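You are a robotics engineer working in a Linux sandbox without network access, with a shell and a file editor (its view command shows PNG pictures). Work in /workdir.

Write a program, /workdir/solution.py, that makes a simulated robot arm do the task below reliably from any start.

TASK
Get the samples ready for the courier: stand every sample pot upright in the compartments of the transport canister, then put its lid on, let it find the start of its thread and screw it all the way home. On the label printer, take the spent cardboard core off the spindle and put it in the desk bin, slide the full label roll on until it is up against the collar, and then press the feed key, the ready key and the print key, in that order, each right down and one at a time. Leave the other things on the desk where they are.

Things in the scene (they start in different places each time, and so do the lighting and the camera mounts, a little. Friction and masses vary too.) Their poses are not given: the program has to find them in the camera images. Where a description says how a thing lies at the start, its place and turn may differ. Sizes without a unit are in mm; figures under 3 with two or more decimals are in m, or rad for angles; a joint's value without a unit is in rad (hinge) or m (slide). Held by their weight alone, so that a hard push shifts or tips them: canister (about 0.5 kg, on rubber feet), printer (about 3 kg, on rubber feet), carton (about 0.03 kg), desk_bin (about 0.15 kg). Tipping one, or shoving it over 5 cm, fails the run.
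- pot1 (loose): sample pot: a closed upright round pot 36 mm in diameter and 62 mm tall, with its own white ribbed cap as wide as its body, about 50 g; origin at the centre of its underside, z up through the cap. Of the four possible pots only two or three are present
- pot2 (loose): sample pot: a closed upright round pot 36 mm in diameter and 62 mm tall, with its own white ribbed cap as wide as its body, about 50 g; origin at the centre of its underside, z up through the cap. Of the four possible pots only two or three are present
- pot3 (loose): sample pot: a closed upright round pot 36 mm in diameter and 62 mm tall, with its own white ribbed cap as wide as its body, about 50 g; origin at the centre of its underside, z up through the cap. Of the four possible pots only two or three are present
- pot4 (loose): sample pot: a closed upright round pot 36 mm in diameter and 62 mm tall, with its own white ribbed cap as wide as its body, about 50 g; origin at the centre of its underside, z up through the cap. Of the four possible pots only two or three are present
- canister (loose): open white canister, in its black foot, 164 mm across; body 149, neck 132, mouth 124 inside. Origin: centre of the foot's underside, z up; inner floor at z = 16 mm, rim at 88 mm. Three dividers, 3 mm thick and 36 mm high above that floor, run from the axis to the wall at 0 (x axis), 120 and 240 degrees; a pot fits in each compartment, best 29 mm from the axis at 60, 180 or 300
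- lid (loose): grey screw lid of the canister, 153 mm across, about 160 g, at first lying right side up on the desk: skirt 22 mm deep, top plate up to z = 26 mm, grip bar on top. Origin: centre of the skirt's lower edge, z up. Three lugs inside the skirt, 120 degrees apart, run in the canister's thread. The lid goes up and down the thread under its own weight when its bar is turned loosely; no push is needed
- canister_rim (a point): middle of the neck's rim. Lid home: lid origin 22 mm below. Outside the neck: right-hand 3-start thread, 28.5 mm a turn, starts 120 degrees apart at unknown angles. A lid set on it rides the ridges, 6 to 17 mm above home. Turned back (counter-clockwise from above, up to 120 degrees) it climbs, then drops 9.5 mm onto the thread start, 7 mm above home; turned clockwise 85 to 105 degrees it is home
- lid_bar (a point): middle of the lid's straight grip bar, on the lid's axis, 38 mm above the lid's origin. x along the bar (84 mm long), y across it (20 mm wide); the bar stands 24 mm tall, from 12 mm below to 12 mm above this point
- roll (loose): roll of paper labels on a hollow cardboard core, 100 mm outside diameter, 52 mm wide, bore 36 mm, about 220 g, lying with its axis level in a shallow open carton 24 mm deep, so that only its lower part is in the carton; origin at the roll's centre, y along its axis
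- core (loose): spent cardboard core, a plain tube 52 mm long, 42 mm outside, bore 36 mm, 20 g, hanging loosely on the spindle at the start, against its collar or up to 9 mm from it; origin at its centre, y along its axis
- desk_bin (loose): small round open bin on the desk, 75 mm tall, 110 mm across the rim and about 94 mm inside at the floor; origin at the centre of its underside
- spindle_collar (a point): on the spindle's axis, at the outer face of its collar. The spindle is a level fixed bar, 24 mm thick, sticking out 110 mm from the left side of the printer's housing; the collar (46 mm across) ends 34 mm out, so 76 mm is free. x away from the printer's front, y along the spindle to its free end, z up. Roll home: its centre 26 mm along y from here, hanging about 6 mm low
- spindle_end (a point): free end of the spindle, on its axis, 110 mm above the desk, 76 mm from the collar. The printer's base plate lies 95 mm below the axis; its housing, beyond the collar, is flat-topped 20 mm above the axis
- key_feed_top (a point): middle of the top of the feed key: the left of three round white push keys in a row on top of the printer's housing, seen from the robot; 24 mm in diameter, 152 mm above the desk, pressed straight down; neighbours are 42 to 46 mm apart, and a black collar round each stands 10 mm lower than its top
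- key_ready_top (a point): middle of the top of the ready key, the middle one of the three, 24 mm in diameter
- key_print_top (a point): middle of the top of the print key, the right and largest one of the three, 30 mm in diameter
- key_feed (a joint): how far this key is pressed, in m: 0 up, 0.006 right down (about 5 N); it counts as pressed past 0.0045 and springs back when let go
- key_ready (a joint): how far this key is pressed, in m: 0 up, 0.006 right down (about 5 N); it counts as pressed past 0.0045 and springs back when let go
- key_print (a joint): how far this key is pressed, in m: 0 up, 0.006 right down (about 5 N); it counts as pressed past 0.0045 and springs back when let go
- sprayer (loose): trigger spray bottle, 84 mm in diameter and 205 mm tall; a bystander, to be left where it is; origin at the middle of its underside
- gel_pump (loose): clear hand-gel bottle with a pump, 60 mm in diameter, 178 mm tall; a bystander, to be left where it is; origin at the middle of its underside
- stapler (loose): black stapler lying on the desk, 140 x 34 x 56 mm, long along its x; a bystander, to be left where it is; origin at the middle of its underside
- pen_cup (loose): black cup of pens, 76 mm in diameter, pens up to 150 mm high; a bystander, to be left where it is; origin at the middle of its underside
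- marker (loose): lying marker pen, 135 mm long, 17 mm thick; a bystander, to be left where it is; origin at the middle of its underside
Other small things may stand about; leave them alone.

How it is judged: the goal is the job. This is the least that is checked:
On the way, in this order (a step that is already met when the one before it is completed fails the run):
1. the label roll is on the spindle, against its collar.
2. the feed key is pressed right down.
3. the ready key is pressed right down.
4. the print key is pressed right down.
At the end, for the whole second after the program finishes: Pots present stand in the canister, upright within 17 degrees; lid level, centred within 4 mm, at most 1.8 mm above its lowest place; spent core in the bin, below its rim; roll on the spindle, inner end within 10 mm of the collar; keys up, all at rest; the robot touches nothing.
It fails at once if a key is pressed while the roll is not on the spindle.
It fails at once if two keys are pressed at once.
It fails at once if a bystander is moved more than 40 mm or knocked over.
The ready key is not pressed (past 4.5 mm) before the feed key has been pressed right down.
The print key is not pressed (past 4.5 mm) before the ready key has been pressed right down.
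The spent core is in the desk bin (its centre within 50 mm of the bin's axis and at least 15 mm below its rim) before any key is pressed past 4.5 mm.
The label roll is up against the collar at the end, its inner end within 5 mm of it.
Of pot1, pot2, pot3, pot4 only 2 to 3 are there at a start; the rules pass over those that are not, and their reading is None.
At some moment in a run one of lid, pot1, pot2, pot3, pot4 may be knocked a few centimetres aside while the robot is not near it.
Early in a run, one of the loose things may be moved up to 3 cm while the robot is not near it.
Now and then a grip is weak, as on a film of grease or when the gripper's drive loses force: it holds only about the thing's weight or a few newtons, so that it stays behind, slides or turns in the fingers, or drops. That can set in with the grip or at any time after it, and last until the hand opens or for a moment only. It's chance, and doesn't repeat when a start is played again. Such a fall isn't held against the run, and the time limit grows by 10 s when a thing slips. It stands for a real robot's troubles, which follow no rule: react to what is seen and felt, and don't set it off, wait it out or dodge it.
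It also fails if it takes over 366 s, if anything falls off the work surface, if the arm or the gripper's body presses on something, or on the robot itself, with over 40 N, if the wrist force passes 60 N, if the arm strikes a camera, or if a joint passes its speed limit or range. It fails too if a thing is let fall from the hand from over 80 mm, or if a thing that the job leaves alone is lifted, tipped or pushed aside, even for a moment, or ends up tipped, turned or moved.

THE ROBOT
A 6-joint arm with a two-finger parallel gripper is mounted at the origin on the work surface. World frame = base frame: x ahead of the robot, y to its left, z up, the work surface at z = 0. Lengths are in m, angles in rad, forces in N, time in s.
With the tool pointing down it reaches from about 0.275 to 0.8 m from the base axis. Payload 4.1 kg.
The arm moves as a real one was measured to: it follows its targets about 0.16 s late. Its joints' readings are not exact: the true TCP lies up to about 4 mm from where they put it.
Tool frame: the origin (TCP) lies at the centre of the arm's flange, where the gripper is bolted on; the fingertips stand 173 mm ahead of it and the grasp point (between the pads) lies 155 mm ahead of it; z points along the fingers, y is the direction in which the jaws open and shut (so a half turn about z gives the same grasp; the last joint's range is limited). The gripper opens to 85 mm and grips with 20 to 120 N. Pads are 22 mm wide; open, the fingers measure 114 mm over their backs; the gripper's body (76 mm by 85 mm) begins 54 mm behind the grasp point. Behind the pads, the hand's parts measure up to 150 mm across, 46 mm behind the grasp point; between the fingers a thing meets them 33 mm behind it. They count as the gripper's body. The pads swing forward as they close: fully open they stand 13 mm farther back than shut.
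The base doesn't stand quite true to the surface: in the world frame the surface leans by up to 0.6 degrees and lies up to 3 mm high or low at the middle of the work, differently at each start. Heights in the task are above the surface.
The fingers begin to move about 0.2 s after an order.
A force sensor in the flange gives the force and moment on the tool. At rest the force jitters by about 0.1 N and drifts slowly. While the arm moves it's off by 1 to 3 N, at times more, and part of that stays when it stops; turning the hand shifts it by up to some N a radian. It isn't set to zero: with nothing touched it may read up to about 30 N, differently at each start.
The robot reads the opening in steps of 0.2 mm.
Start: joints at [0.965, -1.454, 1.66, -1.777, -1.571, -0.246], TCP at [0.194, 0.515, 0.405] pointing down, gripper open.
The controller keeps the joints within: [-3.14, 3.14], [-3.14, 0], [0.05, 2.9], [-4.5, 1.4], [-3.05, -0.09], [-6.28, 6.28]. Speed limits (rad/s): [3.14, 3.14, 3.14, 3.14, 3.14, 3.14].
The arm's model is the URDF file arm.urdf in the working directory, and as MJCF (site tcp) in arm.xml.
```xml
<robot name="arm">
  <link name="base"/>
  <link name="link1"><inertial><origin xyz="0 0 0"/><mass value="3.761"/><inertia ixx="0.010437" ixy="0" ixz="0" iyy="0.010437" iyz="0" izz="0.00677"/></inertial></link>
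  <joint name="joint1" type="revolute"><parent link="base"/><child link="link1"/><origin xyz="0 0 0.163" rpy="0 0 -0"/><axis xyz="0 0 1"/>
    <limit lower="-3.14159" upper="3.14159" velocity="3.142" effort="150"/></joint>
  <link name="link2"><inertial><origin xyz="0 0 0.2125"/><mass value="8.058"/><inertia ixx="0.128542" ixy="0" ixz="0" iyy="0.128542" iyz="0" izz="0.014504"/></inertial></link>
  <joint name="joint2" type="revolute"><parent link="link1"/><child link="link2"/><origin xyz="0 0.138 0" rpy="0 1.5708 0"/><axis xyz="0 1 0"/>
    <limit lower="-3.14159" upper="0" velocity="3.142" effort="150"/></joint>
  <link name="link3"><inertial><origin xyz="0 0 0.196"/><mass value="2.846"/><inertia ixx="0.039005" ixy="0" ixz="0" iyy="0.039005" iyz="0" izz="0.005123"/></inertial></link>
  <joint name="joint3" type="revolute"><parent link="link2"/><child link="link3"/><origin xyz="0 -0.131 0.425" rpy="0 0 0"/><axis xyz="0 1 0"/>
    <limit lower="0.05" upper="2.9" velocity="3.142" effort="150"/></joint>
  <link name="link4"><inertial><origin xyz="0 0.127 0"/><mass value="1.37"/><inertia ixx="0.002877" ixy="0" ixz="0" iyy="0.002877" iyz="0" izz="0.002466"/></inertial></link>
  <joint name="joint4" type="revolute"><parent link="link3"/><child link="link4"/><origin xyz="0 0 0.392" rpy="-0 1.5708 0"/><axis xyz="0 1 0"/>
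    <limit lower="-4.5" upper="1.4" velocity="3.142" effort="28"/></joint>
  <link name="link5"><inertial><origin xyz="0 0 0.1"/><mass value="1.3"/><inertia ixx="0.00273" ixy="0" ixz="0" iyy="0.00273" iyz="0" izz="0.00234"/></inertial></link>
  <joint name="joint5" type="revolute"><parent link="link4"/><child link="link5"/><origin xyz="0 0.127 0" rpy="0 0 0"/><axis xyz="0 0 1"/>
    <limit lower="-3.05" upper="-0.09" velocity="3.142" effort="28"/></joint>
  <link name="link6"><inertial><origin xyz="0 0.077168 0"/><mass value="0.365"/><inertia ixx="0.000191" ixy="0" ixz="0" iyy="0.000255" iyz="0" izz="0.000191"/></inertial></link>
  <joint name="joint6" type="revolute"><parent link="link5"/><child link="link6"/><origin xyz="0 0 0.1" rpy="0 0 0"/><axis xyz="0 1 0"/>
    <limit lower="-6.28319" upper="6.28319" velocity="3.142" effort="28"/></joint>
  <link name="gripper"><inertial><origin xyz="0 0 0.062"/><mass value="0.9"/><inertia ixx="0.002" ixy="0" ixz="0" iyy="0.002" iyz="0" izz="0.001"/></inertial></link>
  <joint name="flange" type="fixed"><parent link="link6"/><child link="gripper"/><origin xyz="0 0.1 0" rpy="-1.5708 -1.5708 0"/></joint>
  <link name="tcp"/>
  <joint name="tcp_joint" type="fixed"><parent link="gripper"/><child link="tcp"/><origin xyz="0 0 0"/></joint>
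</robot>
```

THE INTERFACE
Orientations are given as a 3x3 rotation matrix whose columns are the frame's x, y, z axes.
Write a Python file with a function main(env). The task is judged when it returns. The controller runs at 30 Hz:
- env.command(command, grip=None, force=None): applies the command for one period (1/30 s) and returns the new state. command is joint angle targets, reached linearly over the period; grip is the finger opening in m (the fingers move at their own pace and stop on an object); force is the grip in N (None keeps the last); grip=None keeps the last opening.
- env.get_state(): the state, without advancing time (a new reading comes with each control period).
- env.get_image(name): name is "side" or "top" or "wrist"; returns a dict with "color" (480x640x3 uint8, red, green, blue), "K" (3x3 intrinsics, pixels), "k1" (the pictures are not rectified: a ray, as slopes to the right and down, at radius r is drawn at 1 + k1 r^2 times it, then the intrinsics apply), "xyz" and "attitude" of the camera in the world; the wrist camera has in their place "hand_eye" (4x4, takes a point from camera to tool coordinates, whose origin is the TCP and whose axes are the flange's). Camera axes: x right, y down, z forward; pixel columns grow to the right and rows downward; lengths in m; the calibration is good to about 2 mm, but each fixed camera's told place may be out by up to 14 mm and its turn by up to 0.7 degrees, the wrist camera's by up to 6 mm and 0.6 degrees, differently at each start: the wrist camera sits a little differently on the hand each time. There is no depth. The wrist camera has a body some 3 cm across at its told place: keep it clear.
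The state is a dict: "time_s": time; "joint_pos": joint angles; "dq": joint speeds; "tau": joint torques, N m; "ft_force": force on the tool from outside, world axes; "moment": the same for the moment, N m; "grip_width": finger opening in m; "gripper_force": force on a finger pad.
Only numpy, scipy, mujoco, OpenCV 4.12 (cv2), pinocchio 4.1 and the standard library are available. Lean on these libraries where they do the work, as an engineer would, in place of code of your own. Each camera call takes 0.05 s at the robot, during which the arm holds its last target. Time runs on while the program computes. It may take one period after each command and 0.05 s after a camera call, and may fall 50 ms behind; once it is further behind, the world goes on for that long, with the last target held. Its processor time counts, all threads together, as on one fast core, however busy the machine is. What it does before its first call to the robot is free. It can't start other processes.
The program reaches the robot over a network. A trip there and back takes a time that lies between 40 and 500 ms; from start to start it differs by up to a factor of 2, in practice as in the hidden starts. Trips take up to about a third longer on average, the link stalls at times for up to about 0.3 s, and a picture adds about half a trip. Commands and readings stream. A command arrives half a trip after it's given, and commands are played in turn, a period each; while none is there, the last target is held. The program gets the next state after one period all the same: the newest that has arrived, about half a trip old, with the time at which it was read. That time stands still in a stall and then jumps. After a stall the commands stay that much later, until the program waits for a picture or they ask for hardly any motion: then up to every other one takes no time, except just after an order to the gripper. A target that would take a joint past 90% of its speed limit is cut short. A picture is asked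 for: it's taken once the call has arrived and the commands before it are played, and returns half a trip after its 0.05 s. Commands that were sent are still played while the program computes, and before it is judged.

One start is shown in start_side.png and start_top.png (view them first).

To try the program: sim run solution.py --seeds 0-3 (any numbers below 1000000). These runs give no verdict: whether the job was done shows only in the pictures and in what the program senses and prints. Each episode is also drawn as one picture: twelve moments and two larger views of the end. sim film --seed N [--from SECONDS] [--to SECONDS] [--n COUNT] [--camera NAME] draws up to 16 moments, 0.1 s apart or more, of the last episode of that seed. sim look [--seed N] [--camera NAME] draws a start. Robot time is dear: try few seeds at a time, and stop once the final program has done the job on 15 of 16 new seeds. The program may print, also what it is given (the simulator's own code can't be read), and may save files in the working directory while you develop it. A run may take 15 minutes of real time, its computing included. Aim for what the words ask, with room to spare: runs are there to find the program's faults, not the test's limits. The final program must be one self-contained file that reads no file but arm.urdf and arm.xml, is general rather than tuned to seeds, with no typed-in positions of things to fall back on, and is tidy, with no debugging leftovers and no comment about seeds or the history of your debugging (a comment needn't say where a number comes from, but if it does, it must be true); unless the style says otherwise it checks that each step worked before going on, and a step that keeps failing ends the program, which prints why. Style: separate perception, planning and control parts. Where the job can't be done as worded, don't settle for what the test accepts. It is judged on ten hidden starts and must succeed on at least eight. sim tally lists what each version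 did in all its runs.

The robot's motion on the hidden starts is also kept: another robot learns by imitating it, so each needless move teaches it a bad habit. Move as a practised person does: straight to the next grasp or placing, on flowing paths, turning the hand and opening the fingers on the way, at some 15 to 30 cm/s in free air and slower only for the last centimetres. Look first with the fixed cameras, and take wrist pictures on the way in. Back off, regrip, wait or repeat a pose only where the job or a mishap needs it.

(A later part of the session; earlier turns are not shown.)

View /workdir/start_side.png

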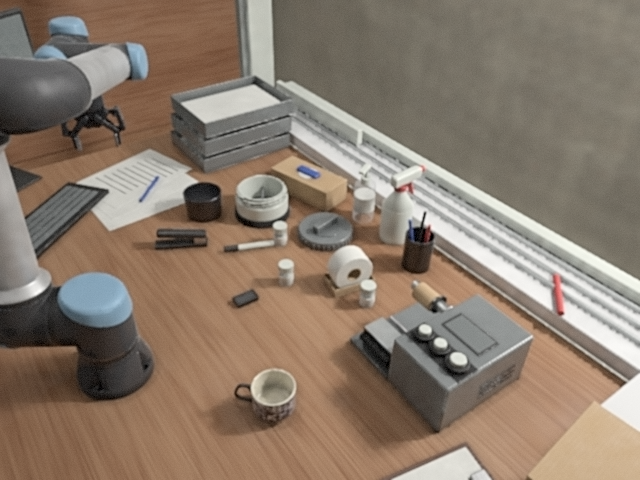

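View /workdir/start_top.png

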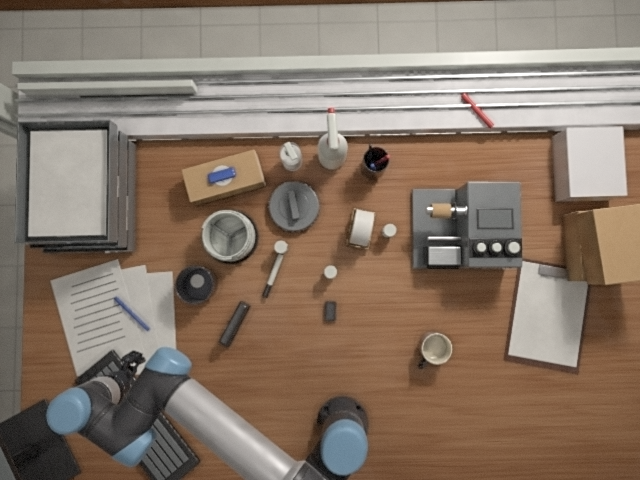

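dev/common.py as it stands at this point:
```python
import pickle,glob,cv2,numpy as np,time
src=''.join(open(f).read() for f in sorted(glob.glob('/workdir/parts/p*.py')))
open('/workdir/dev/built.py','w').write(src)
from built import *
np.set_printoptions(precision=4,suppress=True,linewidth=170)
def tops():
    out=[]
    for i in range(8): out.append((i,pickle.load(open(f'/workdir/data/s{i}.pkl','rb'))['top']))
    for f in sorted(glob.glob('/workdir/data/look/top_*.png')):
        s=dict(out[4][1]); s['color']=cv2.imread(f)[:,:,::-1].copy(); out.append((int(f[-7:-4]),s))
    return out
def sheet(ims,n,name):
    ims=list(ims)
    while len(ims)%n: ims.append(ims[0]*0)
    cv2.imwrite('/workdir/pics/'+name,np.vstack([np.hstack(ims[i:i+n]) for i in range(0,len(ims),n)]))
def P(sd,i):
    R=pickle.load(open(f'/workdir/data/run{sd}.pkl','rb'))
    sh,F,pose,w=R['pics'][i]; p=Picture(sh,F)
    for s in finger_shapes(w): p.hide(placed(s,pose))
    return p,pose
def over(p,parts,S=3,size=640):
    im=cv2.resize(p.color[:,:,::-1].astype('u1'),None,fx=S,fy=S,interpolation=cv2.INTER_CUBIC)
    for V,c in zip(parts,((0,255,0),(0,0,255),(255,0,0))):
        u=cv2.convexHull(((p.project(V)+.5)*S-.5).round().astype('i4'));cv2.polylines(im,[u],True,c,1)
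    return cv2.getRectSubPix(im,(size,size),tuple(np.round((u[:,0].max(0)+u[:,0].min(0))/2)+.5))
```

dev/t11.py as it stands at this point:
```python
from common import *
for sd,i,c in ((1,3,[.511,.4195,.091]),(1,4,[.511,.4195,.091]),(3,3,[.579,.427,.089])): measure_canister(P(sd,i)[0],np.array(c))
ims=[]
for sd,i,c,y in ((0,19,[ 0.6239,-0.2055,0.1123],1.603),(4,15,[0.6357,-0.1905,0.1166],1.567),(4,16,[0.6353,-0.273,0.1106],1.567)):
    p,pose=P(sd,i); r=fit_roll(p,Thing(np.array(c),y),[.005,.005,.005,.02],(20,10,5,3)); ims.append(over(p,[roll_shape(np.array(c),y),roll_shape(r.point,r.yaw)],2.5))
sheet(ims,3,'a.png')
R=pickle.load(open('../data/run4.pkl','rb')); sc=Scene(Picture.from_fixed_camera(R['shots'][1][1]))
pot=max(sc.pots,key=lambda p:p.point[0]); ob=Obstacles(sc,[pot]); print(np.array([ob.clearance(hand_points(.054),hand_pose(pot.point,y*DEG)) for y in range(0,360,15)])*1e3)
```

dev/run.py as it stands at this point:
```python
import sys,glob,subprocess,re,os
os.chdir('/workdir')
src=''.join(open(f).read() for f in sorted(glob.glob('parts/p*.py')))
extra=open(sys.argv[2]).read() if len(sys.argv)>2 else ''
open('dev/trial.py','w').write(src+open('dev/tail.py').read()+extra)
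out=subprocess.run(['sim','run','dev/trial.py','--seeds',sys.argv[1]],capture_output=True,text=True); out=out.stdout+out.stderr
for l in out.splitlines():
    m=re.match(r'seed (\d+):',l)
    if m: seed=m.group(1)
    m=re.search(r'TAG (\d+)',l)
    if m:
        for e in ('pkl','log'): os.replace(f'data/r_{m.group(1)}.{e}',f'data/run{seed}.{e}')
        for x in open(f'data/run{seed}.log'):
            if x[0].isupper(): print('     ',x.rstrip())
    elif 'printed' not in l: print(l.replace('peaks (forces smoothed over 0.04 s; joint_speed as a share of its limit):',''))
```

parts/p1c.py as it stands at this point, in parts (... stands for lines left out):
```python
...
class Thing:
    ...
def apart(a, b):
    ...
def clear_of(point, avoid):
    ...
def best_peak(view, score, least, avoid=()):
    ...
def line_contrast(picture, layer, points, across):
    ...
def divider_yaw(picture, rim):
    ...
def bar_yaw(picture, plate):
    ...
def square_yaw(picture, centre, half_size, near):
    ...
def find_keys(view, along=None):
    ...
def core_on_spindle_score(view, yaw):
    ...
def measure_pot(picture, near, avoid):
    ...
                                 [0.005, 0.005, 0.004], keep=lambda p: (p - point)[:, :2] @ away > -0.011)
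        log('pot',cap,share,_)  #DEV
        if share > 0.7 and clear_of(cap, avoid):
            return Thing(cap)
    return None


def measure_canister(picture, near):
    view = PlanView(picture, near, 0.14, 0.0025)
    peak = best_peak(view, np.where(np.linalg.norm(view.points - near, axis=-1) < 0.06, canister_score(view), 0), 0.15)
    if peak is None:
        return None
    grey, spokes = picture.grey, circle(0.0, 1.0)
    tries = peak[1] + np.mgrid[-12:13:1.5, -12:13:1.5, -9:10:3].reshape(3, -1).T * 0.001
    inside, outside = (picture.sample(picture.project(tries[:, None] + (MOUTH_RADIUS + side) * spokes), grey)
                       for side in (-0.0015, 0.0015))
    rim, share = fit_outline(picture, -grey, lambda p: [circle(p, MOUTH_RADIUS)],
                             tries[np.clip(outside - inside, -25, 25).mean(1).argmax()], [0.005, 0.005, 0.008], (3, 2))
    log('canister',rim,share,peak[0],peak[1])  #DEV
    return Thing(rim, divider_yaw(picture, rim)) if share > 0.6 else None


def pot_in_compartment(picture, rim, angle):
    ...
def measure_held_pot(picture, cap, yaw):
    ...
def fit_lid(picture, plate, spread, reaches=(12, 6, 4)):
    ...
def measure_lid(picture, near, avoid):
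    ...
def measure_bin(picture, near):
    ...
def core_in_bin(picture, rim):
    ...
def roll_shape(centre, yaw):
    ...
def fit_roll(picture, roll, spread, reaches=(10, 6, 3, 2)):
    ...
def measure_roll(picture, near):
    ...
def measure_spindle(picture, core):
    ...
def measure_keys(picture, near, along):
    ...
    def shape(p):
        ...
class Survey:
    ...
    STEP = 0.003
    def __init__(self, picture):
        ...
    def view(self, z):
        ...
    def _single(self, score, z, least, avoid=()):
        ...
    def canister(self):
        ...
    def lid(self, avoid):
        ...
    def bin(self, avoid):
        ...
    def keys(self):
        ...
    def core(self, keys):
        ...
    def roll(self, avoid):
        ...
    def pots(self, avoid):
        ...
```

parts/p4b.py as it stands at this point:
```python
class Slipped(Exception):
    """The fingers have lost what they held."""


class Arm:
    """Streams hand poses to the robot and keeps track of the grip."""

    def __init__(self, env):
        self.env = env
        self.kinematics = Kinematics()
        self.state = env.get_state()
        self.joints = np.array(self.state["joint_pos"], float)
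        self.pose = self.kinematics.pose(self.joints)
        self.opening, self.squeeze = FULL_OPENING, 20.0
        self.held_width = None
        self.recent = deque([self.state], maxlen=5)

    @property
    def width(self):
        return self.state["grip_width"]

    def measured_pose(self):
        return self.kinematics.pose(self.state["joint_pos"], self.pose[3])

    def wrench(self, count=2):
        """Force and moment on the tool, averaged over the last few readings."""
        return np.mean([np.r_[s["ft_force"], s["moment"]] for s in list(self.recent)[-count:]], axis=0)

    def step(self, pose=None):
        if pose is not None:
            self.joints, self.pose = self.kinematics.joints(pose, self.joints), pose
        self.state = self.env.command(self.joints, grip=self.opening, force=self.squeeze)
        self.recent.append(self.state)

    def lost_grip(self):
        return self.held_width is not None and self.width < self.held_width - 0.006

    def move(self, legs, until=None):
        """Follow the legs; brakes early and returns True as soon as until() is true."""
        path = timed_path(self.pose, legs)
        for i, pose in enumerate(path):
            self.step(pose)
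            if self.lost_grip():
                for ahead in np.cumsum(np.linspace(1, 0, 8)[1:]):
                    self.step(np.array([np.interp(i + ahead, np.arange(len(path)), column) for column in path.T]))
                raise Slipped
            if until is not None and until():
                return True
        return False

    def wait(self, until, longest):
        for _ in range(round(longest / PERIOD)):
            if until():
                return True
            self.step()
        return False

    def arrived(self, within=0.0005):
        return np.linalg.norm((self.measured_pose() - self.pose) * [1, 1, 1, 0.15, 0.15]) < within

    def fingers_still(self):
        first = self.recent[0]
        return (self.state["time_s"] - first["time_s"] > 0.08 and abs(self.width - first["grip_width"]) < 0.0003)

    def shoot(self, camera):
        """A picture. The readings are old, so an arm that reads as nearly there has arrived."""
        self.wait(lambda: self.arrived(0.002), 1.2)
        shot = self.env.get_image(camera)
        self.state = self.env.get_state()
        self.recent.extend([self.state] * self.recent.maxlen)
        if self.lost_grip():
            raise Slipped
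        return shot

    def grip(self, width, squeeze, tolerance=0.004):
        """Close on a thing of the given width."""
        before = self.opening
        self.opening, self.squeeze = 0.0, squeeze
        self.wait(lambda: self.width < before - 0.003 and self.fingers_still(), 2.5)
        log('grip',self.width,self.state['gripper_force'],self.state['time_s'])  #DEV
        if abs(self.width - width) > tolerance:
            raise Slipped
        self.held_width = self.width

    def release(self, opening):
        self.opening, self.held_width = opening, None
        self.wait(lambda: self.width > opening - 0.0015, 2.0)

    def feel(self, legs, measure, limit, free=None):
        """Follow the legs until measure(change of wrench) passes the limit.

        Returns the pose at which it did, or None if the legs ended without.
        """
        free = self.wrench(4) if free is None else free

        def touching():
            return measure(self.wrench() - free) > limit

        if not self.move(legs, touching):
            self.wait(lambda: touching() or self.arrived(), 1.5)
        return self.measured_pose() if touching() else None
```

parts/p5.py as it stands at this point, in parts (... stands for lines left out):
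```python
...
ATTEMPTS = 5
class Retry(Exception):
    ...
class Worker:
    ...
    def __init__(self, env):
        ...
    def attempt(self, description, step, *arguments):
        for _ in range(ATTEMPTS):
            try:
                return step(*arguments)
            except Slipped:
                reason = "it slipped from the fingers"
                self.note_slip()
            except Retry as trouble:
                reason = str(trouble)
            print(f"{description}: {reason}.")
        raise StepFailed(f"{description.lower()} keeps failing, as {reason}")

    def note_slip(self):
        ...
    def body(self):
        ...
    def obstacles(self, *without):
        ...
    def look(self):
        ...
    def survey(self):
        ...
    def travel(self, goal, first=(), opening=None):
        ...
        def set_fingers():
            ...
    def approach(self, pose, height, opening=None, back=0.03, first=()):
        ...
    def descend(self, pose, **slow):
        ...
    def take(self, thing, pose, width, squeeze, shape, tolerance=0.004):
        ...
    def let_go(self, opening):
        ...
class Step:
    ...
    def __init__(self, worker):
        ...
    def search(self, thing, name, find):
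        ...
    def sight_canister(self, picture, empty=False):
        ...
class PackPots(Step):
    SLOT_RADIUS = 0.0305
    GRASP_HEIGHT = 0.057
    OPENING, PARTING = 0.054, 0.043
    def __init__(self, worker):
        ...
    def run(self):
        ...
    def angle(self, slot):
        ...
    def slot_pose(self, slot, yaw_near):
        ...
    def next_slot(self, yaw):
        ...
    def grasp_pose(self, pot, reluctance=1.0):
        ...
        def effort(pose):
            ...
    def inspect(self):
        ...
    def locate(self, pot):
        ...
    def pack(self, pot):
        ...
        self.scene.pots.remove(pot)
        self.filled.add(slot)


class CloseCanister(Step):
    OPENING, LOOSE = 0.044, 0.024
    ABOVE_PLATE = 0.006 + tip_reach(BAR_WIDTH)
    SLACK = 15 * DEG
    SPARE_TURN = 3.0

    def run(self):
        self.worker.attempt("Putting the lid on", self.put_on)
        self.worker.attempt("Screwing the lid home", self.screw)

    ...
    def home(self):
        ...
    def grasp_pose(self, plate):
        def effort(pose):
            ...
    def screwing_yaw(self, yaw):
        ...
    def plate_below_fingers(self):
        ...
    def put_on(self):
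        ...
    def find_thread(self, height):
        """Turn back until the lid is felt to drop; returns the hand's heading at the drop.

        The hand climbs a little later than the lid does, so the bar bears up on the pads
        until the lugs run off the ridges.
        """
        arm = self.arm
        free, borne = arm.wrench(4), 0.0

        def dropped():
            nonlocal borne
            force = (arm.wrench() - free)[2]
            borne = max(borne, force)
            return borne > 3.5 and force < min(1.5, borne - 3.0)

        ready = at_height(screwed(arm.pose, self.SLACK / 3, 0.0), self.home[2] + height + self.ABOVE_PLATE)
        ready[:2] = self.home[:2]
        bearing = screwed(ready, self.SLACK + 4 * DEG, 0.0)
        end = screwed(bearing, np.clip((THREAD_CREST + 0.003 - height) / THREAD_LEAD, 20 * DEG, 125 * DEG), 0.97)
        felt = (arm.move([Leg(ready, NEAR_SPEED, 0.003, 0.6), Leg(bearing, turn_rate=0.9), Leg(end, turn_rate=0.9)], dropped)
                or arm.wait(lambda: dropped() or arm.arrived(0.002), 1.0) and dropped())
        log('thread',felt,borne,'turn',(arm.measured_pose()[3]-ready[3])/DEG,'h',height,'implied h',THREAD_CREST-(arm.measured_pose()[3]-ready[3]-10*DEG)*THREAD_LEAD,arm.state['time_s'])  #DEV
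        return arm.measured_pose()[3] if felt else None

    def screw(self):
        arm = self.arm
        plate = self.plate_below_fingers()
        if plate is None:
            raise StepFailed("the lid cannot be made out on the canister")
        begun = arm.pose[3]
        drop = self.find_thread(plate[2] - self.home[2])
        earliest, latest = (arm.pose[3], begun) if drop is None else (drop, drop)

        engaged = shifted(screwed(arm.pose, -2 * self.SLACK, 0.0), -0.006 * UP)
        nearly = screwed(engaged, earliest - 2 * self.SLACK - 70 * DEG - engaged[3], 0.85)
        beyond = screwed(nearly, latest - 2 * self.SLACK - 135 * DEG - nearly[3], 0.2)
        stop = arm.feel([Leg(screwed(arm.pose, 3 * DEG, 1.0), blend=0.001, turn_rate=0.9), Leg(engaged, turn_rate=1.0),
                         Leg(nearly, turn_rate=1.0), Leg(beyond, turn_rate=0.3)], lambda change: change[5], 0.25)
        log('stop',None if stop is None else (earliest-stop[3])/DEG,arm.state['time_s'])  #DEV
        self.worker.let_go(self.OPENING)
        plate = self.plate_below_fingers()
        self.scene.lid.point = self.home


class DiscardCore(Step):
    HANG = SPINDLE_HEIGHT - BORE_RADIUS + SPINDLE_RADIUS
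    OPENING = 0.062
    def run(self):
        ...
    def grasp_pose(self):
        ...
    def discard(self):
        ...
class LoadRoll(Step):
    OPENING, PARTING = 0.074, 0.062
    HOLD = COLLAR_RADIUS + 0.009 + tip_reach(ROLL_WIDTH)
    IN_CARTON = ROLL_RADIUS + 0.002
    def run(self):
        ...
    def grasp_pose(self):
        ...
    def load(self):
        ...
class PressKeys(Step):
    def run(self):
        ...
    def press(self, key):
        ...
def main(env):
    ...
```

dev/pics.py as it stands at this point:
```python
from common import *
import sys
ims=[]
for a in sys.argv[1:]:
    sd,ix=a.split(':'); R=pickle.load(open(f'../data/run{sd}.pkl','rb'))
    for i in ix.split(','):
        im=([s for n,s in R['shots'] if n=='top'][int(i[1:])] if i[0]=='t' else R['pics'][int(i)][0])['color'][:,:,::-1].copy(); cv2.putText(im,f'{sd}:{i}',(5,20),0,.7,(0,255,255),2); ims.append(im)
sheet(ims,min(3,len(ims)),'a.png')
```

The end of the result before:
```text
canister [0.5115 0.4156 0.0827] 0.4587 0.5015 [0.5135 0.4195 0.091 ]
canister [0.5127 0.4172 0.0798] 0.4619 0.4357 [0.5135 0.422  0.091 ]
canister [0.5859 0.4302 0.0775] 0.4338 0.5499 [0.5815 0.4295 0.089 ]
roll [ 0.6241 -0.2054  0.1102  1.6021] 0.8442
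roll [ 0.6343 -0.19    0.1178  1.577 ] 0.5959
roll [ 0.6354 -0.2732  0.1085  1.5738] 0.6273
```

```bash
cd /workdir/dev; python - <<'E'
from common import *
ims=[]
for sd,i,c in ((1,1,[.511,.4195,.091]),(1,3,[.511,.4195,.091]),(3,3,[.579,.427,.089])):
    p=P(sd,i)[0]; c=np.array(c); r,s=fit_outline(p,-p.grey,lambda x:[circle(x,.062)],c,[.005]*3,(3,2)); print(r,s)
    ims.append(over(p,[circle(c,.062),circle(np.array([0.5115,0.4156,0.0827] if sd==1 else [0.5859,0.4302,0.0775]),.062)],2.5))
sheet(ims,3,'a.png')
E
```

View /workdir/pics/a.png

```text
[0.5112 0.4195 0.0913] 0.8796296296296297
[0.512  0.4194 0.0911] 0.7453703703703703
[0.5805 0.4282 0.0895] 0.7850467289719626
```

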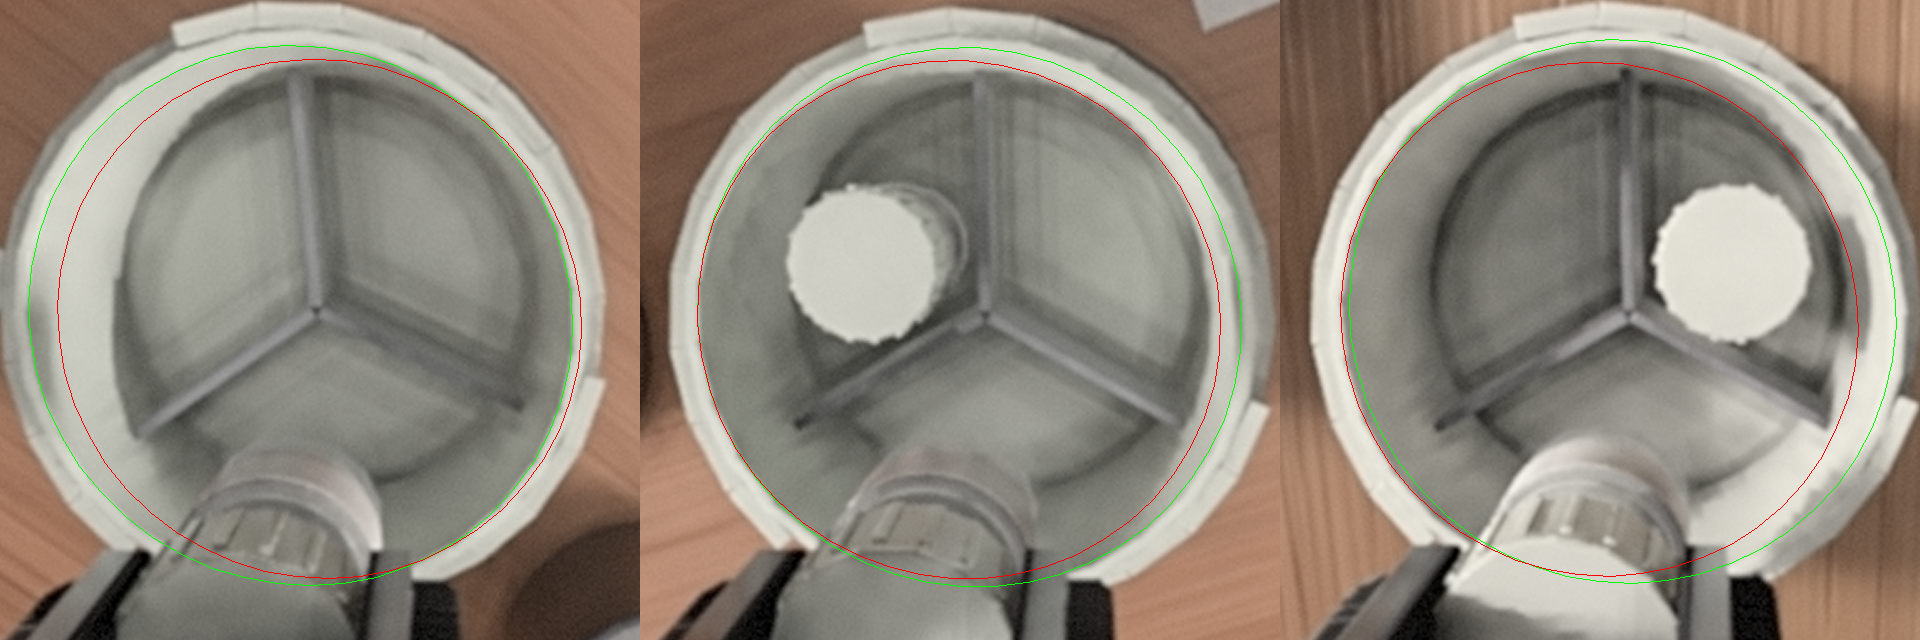

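```bash
cd /workdir; python - <<'E'
s=open('parts/p1c.py').read()
a=s.index("    grey, spokes = picture.grey"); b=s.index("    log('canister'")
s=s[:a]+'''    grey, spokes, fits = picture.grey, circle(0.0, 1.0), []
    for rise in (-6, -3, 0, 3, 6):
        tries = peak[1] + np.mgrid[-9:10:1.5, -9:10:1.5, rise:rise + 1].reshape(3, -1).T * 0.001
        inside, top, outside = (picture.sample(picture.project(tries[:, None] + radius * spokes), grey)
                                for radius in (MOUTH_RADIUS - 0.0015, MOUTH_RADIUS + 0.002, NECK_RADIUS + 0.0015))
        score = (np.clip(top - inside, -15, 15) + np.clip(top - outside, -15, 15) + 0.3 * top).mean(1)
        fits.append(fit_outline(picture, -grey, lambda p: [circle(p, MOUTH_RADIUS)], tries[score.argmax()],
                                [0.005, 0.005, 0.008], (3, 2)))
    rim, share = max(fits, key=lambda fit: fit[1])
'''+s[b:]
s=s.replace("def measure_canister(picture, near):\n",'def measure_canister(picture, near):\n    """The canister, from the inner edge of its rim; shadows on the wall call for several tries."""\n')
open('parts/p1c.py','w').write(s)
s=open('parts/p4b.py').read()
s=s.replace("        self.held_width = None\n        self.recent","        self.held_width, self.last_held_at = None, None\n        self.recent")
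s=s.replace("        self.recent.append(self.state)\n","        self.recent.append(self.state)\n        if self.held_width is not None and not self.lost_grip():\n            self.last_held_at = self.measured_pose()\n")
s=s.replace("        self.held_width = self.width\n","        self.held_width, self.last_held_at = self.width, self.pose\n")
open('parts/p4b.py','w').write(s)
s=open('parts/p5.py').read()
s=s.replace("SLACK = 15 * DEG","SLACK = 10 * DEG").replace("screwed(arm.pose, self.SLACK / 3, 0.0)","screwed(arm.pose, self.SLACK / 2, 0.0)").replace("screwed(ready, self.SLACK + 4 * DEG, 0.0)","screwed(ready, self.SLACK + 7 * DEG, 0.0)")
a=s.index("        engaged = shifted"); b=s.index("        log('stop'")
s=s[:a]+'''        free = arm.wrench()

        def tight():
            return (arm.measured_pose()[3] < earliest - 45 * DEG and arm.state["gripper_force"] > 7
                    and (arm.wrench() - free)[5] > 0.22)

        engaged = shifted(screwed(arm.pose, -1.4 * self.SLACK, 0.0), -0.006 * UP)
        nearly = screwed(engaged, earliest - 2 * self.SLACK - 75 * DEG - engaged[3], 0.75)
        beyond = screwed(nearly, latest - 2 * self.SLACK - 135 * DEG - nearly[3], 0.2)
        stop = None
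        if arm.move([Leg(screwed(arm.pose, 3 * DEG, 1.0), blend=0.001, turn_rate=0.9), Leg(engaged, blend=0.005, turn_rate=0.7),
                     Leg(nearly, turn_rate=1.0), Leg(beyond, turn_rate=0.3)], tight):
            stop = arm.measured_pose()
'''+s[b:]
s=s.replace('''                self.note_slip()
''','''                self.note_slip()
                log('SLIP',self.arm.last_held_at,self.arm.state['time_s'])  #DEV
''')
open('parts/p5.py','w').write(s)
E
cat > dev/show.sh <<'E'
pat=$1; shift; for i in "$@"; do echo == $i; grep -E "^($pat)" /workdir/data/run$i.log | cut -c1-100; done
E
(cd dev; python t11.py | head -3); time python dev/run.py 1-4; sh dev/show.sh "plate|thread|stop|key |roll|exp|desk|core|clear|  File" 1 2 3 4
```

```text
canister [0.512  0.4194 0.0911] 0.7361 0.5015 [0.5135 0.4195 0.091 ]
canister [0.5133 0.4216 0.0907] 0.8416 0.4357 [0.5135 0.422  0.091 ]
canister [0.5805 0.4282 0.0895] 0.784 0.5499 [0.5815 0.4295 0.089 ]
seed 1: ran (67.77 s, 1.11 s of it while the program computed)
   {'wrist_N': 39.92, 'joint_speed': 0.68}
      Done: samples packed, printer reloaded, keys pressed.
seed 2: ran (77.23 s, 1.12 s of it while the program computed)
   {'wrist_N': 30.27, 'joint_speed': 0.63}
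      Done: samples packed, printer reloaded, keys pressed.
seed 3: ran (71.51 s, 1.3 s of it while the program computed)
   {'wrist_N': 25.96, 'joint_speed': 0.43}
      Done: samples packed, printer reloaded, keys pressed.
seed 4: ran (74.63 s, 1.36 s of it while the program computed)
   {'wrist_N': 28.03, 'joint_speed': 0.56}
      Done: samples packed, printer reloaded, keys pressed.
seed 1 drawn, picture: /workdir/pics/film_22_1.png
seed 2 drawn, picture: /workdir/pics/film_22_2.png
seed 3 drawn, picture: /workdir/pics/film_22_3.png
seed 4 drawn, picture: /workdir/pics/film_22_4.png
4 run
== 1
clear 0.0248
clear 0.0248
clear 0.02
clear 0.02
plate: to hand [-2.4926  0.8938 -0.2497] to home [-2.4926  0.8938 37.7503] 0.7902
plate: to hand [-2.3007  0.9716 -8.1585] to home [-1.1058  0.4144  8.4664] 0.8446
thread True 8.9157 turn 96.4664 h 0.0085 implied h 0.0097 32.3083
stop None 38.175
plate: to hand [-1.5144  1.0146 -6.2786] to home [-1.5144  1.0146 -3.1008] 0.7808
core [ 0.5155 -0.1299  0.1069] 0.943 89.6651 gap 0.0045 [28 22 19 22 26 32 30 29 39 37 34 31 37 43 3
desk -0.0006
core in bin 1891.6588
roll [0.5302 0.0303 0.0537 1.9126] 0.9933
desk 0.0017
roll [ 0.5163 -0.0518  0.1103  1.5709] 0.991
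exp [ 0.516  -0.0514  0.1114]
roll stop 0.0019
roll [ 0.5165 -0.133   0.1061  1.5627] 0.9774
exp [ 0.5155 -0.1321  0.1054]
key 0.0019 62.45
key 0.0018 63.85
key 0.0019 65.25
== 2
clear 0.024
clear 0.028
clear 0.02
clear 0.02
plate: to hand [-0.8273  0.9759 -0.5176] to home [-0.8273  0.9759 37.4824] 0.7465
plate: to hand [-1.4446  0.6878 -7.5828] to home [-0.9193  0.4143  9.176 ] 0.6621
thread True 9.1497 turn 91.1091 h 0.0092 implied h 0.0101 34.8917
stop None 40.9667
plate: to hand [ 0.9184 -0.2386 -2.4559] to home [ 0.9184 -0.2386  1.2075] 0.8156
core [ 0.5987 -0.3352  0.1028] 0.8289 84.8941 gap 0.0055 [21 18 20 27 29 30 42 45 42 31 23 24 26 36 
desk 0.0021
core in bin 1827.793
roll [ 0.5034 -0.0334  0.0537  1.6435] 0.9262
desk 0.0017
roll [ 0.6063 -0.2581  0.108   1.4961] 0.6908
exp [ 0.6056 -0.258   0.1103]
roll stop -0.0004
roll [ 0.5988 -0.3417  0.1028  1.4818] 0.6744
exp [ 0.5982 -0.3406  0.1043]
key -0.0005 71.3083
key -0.0008 72.875
key -0.0011 74.4417
== 3
clear 0.0368
clear 0.0408
clear 0.0216
clear 0.02
plate: to hand [1.2536 0.5255 1.7029] to home [ 1.2536  0.5255 39.7029] 0.7956
plate: to hand [ 0.9696  1.0663 -0.9601] to home [ 0.8425  0.6508 14.6885] 0.781
thread True 8.3918 turn 46.5982 h 0.0147 implied h 0.0136 32.3
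stop 145.185 37.8333
plate: to hand [ 0.1343  0.9612 -7.1775] to home [ 0.1343  0.9612 -1.5899] 0.7343
core [ 0.6352 -0.2419  0.1026] 1.0 87.4874 gap 0.0035 [24 32 40 49 46 33 26 24 30 59 78 78 64 46 38 
desk -0.0002
core in bin 1645.9996
roll [0.5383 0.0029 0.0519 1.4085] 0.9603
desk 0.0
roll [ 0.6391 -0.1623  0.1073  1.5279] 0.7219
exp [ 0.6387 -0.1625  0.1091]
roll stop -0.0006
roll [ 0.6358 -0.2463  0.1039  1.5277] 0.6612
exp [ 0.6351 -0.2455  0.1031]
key 0.0005 66.3167
key 0.0004 67.6833
key 0.0003 69.05
== 4
clear 0.02
clear 0.02
clear 0.0067
clear 0.004
clear 0.0528
clear 0.0536
plate: to hand [ 0.4519 -0.5404 -1.0711] to home [ 0.4519 -0.5404 36.9289] 0.8394
plate: to hand [ 0.0701 -0.5595 -2.7543] to home [ 0.0584 -0.5684 14.2813] 0.8321
thread True 6.3611 turn 22.0556 h 0.0143 implied h 0.0155 38.4333
stop 132.2254 43.2917
plate: to hand [ 1.389   1.691  -6.9832] to home [ 1.389   1.691  -3.4583] 0.7407
core [ 0.6352 -0.2705  0.1094] 0.9808 89.6126 gap 0.003 [23 38 42 43 33 28 25 24 41 62 67 61 47 39 3
desk 0.0064
core in bin 1504.6105
roll [ 0.4214 -0.0496  0.0589  1.4401] 0.9673
desk 0.0053
roll [ 0.6343 -0.1899  0.1174  1.5746] 0.6122
exp [ 0.6357 -0.1905  0.1161]
roll stop -0.0002
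roll [ 0.6354 -0.2735  0.1086  1.5719] 0.6273
exp [ 0.6352 -0.2732  0.1101]
key -0.0005 69.2167
key -0.0005 70.6167
key -0.0003 72.075

real	3m22.137s
user	0m0.073s
sys	0m0.029s
```

```bash
cd /workdir/dev; cat > tz.py <<'E'
from common import *
import sys,re
k=Kinematics()
for sd in sys.argv[1:]:
    R=pickle.load(open(f'../data/run{sd}.pkl','rb')); L=open(f'../data/run{sd}.log').read().splitlines()
    t0=float([l for l in L if l.startswith('thread')][0].split()[-1]); t1=float([l for l in L if l.startswith('stop')][0].split()[-1])
    S=[x[2] for x in R['states'] if t0-.01<=x[2]['time_s']<=t1+.5]; y0=k.pose(S[0]['joint_pos'])[3]
    print(sd,' | '.join('%.0f: M%.2f F%.0f g%.0f'%((y0-k.pose(s['joint_pos'],y0)[3])/DEG,(s['moment']-S[0]['moment'])[2],(s['ft_force']-S[0]['ft_force'])[2],s['gripper_force']) for s in S[30::6]))
E
cat > pk.py <<'E'
from common import *
import sys
for sd in sys.argv[1:]:
    S=pickle.load(open(f'../data/run{sd}.pkl','rb'))['states']; t=np.array([s['time_s'] for _,_,s in S]); F=np.array([s['ft_force'] for _,_,s in S])
    d=np.linalg.norm(F-ndimage.median_filter(F,(61,1)),axis=1)
    print(sd,'peaks',['%.1fs:%.0f'%(t[i],d[i]) for i in np.where((d==ndimage.maximum_filter(d,30))&(d>7))[0]])
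E
python tz.py 1 2 3 4; python pk.py 1 2 3 4; grep -h "core \[" ../data/run1.log
```

View /workdir/pics/film_22_3.png

```text
1 -11: M-0.03 F0 g0 | -1: M0.08 F2 g2 | 11: M0.09 F1 g1 | 22: M0.12 F1 g1 | 33: M0.14 F-0 g1 | 45: M0.13 F0 g0 | 56: M0.15 F-0 g1 | 67: M0.14 F-1 g0 | 79: M0.13 F-0 g1 | 90: M0.09 F-0 g0 | 98: M0.10 F-0 g0 | 103: M0.08 F-0 g0 | 107: M0.07 F0 g0 | 111: M0.07 F0 g0 | 114: M0.07 F-1 g1 | 118: M0.06 F-0 g1 | 121: M0.06 F-0 g1 | 124: M0.05 F1 g1 | 128: M0.04 F2 g1 | 131: M0.24 F2 g6 | 135: M0.24 F2 g6 | 138: M0.21 F3 g6 | 142: M0.22 F3 g6 | 145: M0.19 F3 g6 | 148: M0.21 F3 g7 | 152: M0.19 F3 g7 | 154: M0.20 F4 g7
2 -30: M-0.01 F1 g0 | -22: M-0.02 F1 g0 | -13: M0.00 F1 g0 | -1: M0.04 F1 g1 | 10: M0.01 F2 g1 | 22: M0.06 F1 g2 | 33: M0.01 F1 g1 | 45: M-0.01 F1 g1 | 56: M-0.02 F1 g1 | 68: M-0.05 F1 g1 | 79: M-0.02 F3 g2 | 89: M-0.09 F1 g1 | 98: M-0.07 F0 g1 | 103: M-0.11 F-0 g1 | 107: M-0.12 F0 g0 | 111: M-0.14 F0 g0 | 114: M-0.13 F-0 g1 | 118: M-0.14 F-0 g1 | 121: M-0.12 F0 g1 | 124: M-0.13 F2 g1 | 128: M-0.12 F1 g1 | 131: M0.03 F2 g5 | 135: M0.10 F2 g6 | 138: M0.13 F2 g7 | 142: M0.12 F3 g7 | 145: M0.16 F4 g8 | 148: M0.14 F4 g8 | 152: M0.16 F4 g8
3 -7: M0.01 F0 g0 | 3: M0.01 F1 g0 | 15: M0.03 F-0 g1 | 26: M0.02 F-0 g0 | 37: M0.04 F-1 g1 | 49: M0.03 F-1 g0 | 60: M0.03 F-1 g1 | 72: M0.02 F-0 g1 | 83: M0.01 F-1 g1 | 93: M0.01 F-0 g1 | 100: M-0.00 F-0 g1 | 105: M-0.02 F-1 g1 | 109: M-0.01 F0 g1 | 112: M-0.01 F-1 g1 | 115: M-0.01 F-0 g1 | 119: M-0.02 F-0 g1 | 122: M-0.02 F0 g1 | 126: M-0.02 F-0 g1 | 129: M-0.00 F1 g1 | 133: M0.17 F1 g5 | 136: M0.22 F2 g6 | 139: M0.23 F2 g7 | 143: M0.24 F1 g7 | 146: M0.24 F2 g7 | 150: M0.25 F2 g7 | 151: M-0.07 F1 g0
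4 -11: M0.02 F0 g0 | -1: M0.09 F1 g2 | 10: M0.05 F-0 g2 | 21: M-0.00 F0 g0 | 33: M0.05 F-1 g1 | 44: M0.02 F-1 g0 | 56: M0.07 F-1 g1 | 67: M0.09 F-1 g0 | 79: M0.14 F-1 g1 | 89: M0.17 F-1 g1 | 97: M0.20 F-1 g0 | 103: M0.22 F-1 g0 | 107: M0.22 F-1 g0 | 111: M0.24 F-1 g0 | 114: M0.25 F-1 g1 | 117: M0.28 F-1 g1 | 121: M0.31 F-0 g1 | 124: M0.31 F0 g1 | 128: M0.33 F0 g1 | 131: M0.50 F0 g5 | 135: M0.59 F2 g6 | 138: M0.62 F2 g7
1 peaks ['6.0s:9', '14.6s:11', '25.0s:15', '53.5s:13', '58.3s:14', '62.8s:28', '64.2s:39', '65.6s:37']
2 peaks ['66.1s:16', '71.8s:23', '72.4s:13', '73.3s:28', '74.9s:28', '75.5s:16']
3 peaks ['25.3s:13', '32.1s:9', '56.1s:7', '62.1s:17', '66.6s:17', '68.0s:25', '69.4s:25']
4 peaks ['48.0s:8', '58.9s:9', '64.7s:15', '69.5s:17', '71.0s:27', '72.5s:28']
core [ 0.5155 -0.1299  0.1069] 0.943 89.6651 gap 0.0045 [28 22 19 22 26 32 30 29 39 37 34 31 37 43 37 21 22 24 19 13 14 17 18 16 14 12 15 14 13]
```

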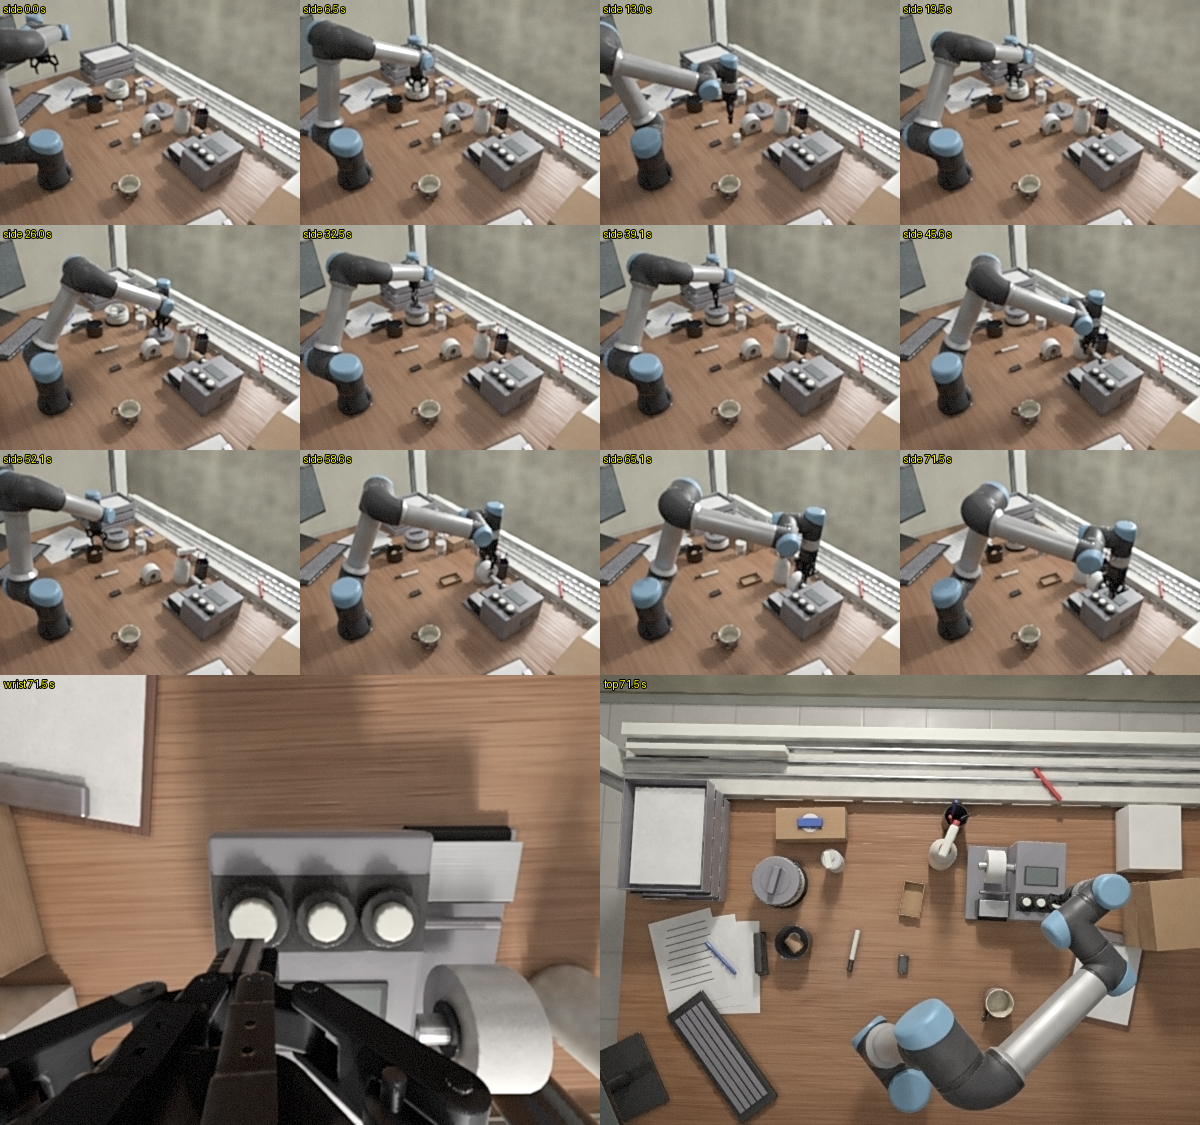

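```bash
cd /workdir; cat > dev/dropdata.py <<'E'

def _main(env):
    w=Worker(env); arm=w.arm
    real=w.approach
    def approach(pose,height,opening=None,back=.03,first=()):
        if w.carried is None: return real(pose,height,opening,back,first)
        start=first[-1].pose if first else arm.pose
        ob=w.obstacles()
        cands=[hand_pose([x,y,0.],arm.pose[3]) for x in np.arange(.36,.62,.02) for y in np.arange(-.15,.4,.02)]
        g=max(cands,key=lambda p:min(ob.clearance(np.array([[0,0,.155]]),p),*[apart(p,u)-.04 for u in used]))
        used.append(g)
        w.travel(at_height(g,.125)+[0,0,0,0,.6*(w.carried is not w.scene.core)],first); arm.wait(arm.arrived,1); w.let_go(.07)
        real(g,.19); real(g+[0,0,0,1.5,0],.2)
        raise StepFailed('x')
    used=[np.zeros(3)]
    w.approach=approach
    P=PackPots(w)
    for f in [lambda p=p:P.pack(p) for p in w.scene.pots]+[DiscardCore(w).discard]:
        try: f()
        except StepFailed: pass
    w.survey()
E
python dev/run.py 5-7 dev/dropdata.py; grep -c look data/run[567].log; cd dev; python pics.py 5:1,4,5,7,8,t1 6:1,4,5,7,8,t1 7:1,4,7,10,11,t1
```

View /workdir/pics/a.png

```text
seed 5: ran (20.35 s, 0.68 s of it while the program computed)
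   {'wrist_N': 2.53, 'joint_speed': 0.54}
      Traceback (most recent call last):
seed 6: ran (42.77 s, 0.78 s of it while the program computed)
   {'wrist_N': 3.16, 'joint_speed': 0.57}
seed 7: ran (53.21 s, 0.82 s of it while the program computed)
   {'wrist_N': 4.26, 'joint_speed': 0.56}
seed 5 drawn, picture: /workdir/pics/film_25_5.png
seed 6 drawn, picture: /workdir/pics/film_25_6.png
seed 7 drawn, picture: /workdir/pics/film_25_7.png
3 run
data/run5.log:4
data/run6.log:9
data/run7.log:12
Traceback (most recent call last):
  File "/workdir/dev/pics.py", line 7, in <module>
    im=([s for n,s in R['shots'] if n=='top'][int(i[1:])] if i[0]=='t' else R['pics'][int(i)][0])['color'][:,:,::-1].copy(); cv2.putText(im,f'{sd}:{i}',(5,20),0,.7,(0,255,255),2); ims.append(im)
                                                                            ~~~~~~~~~^^^^^^^^
IndexError: list index out of range
```

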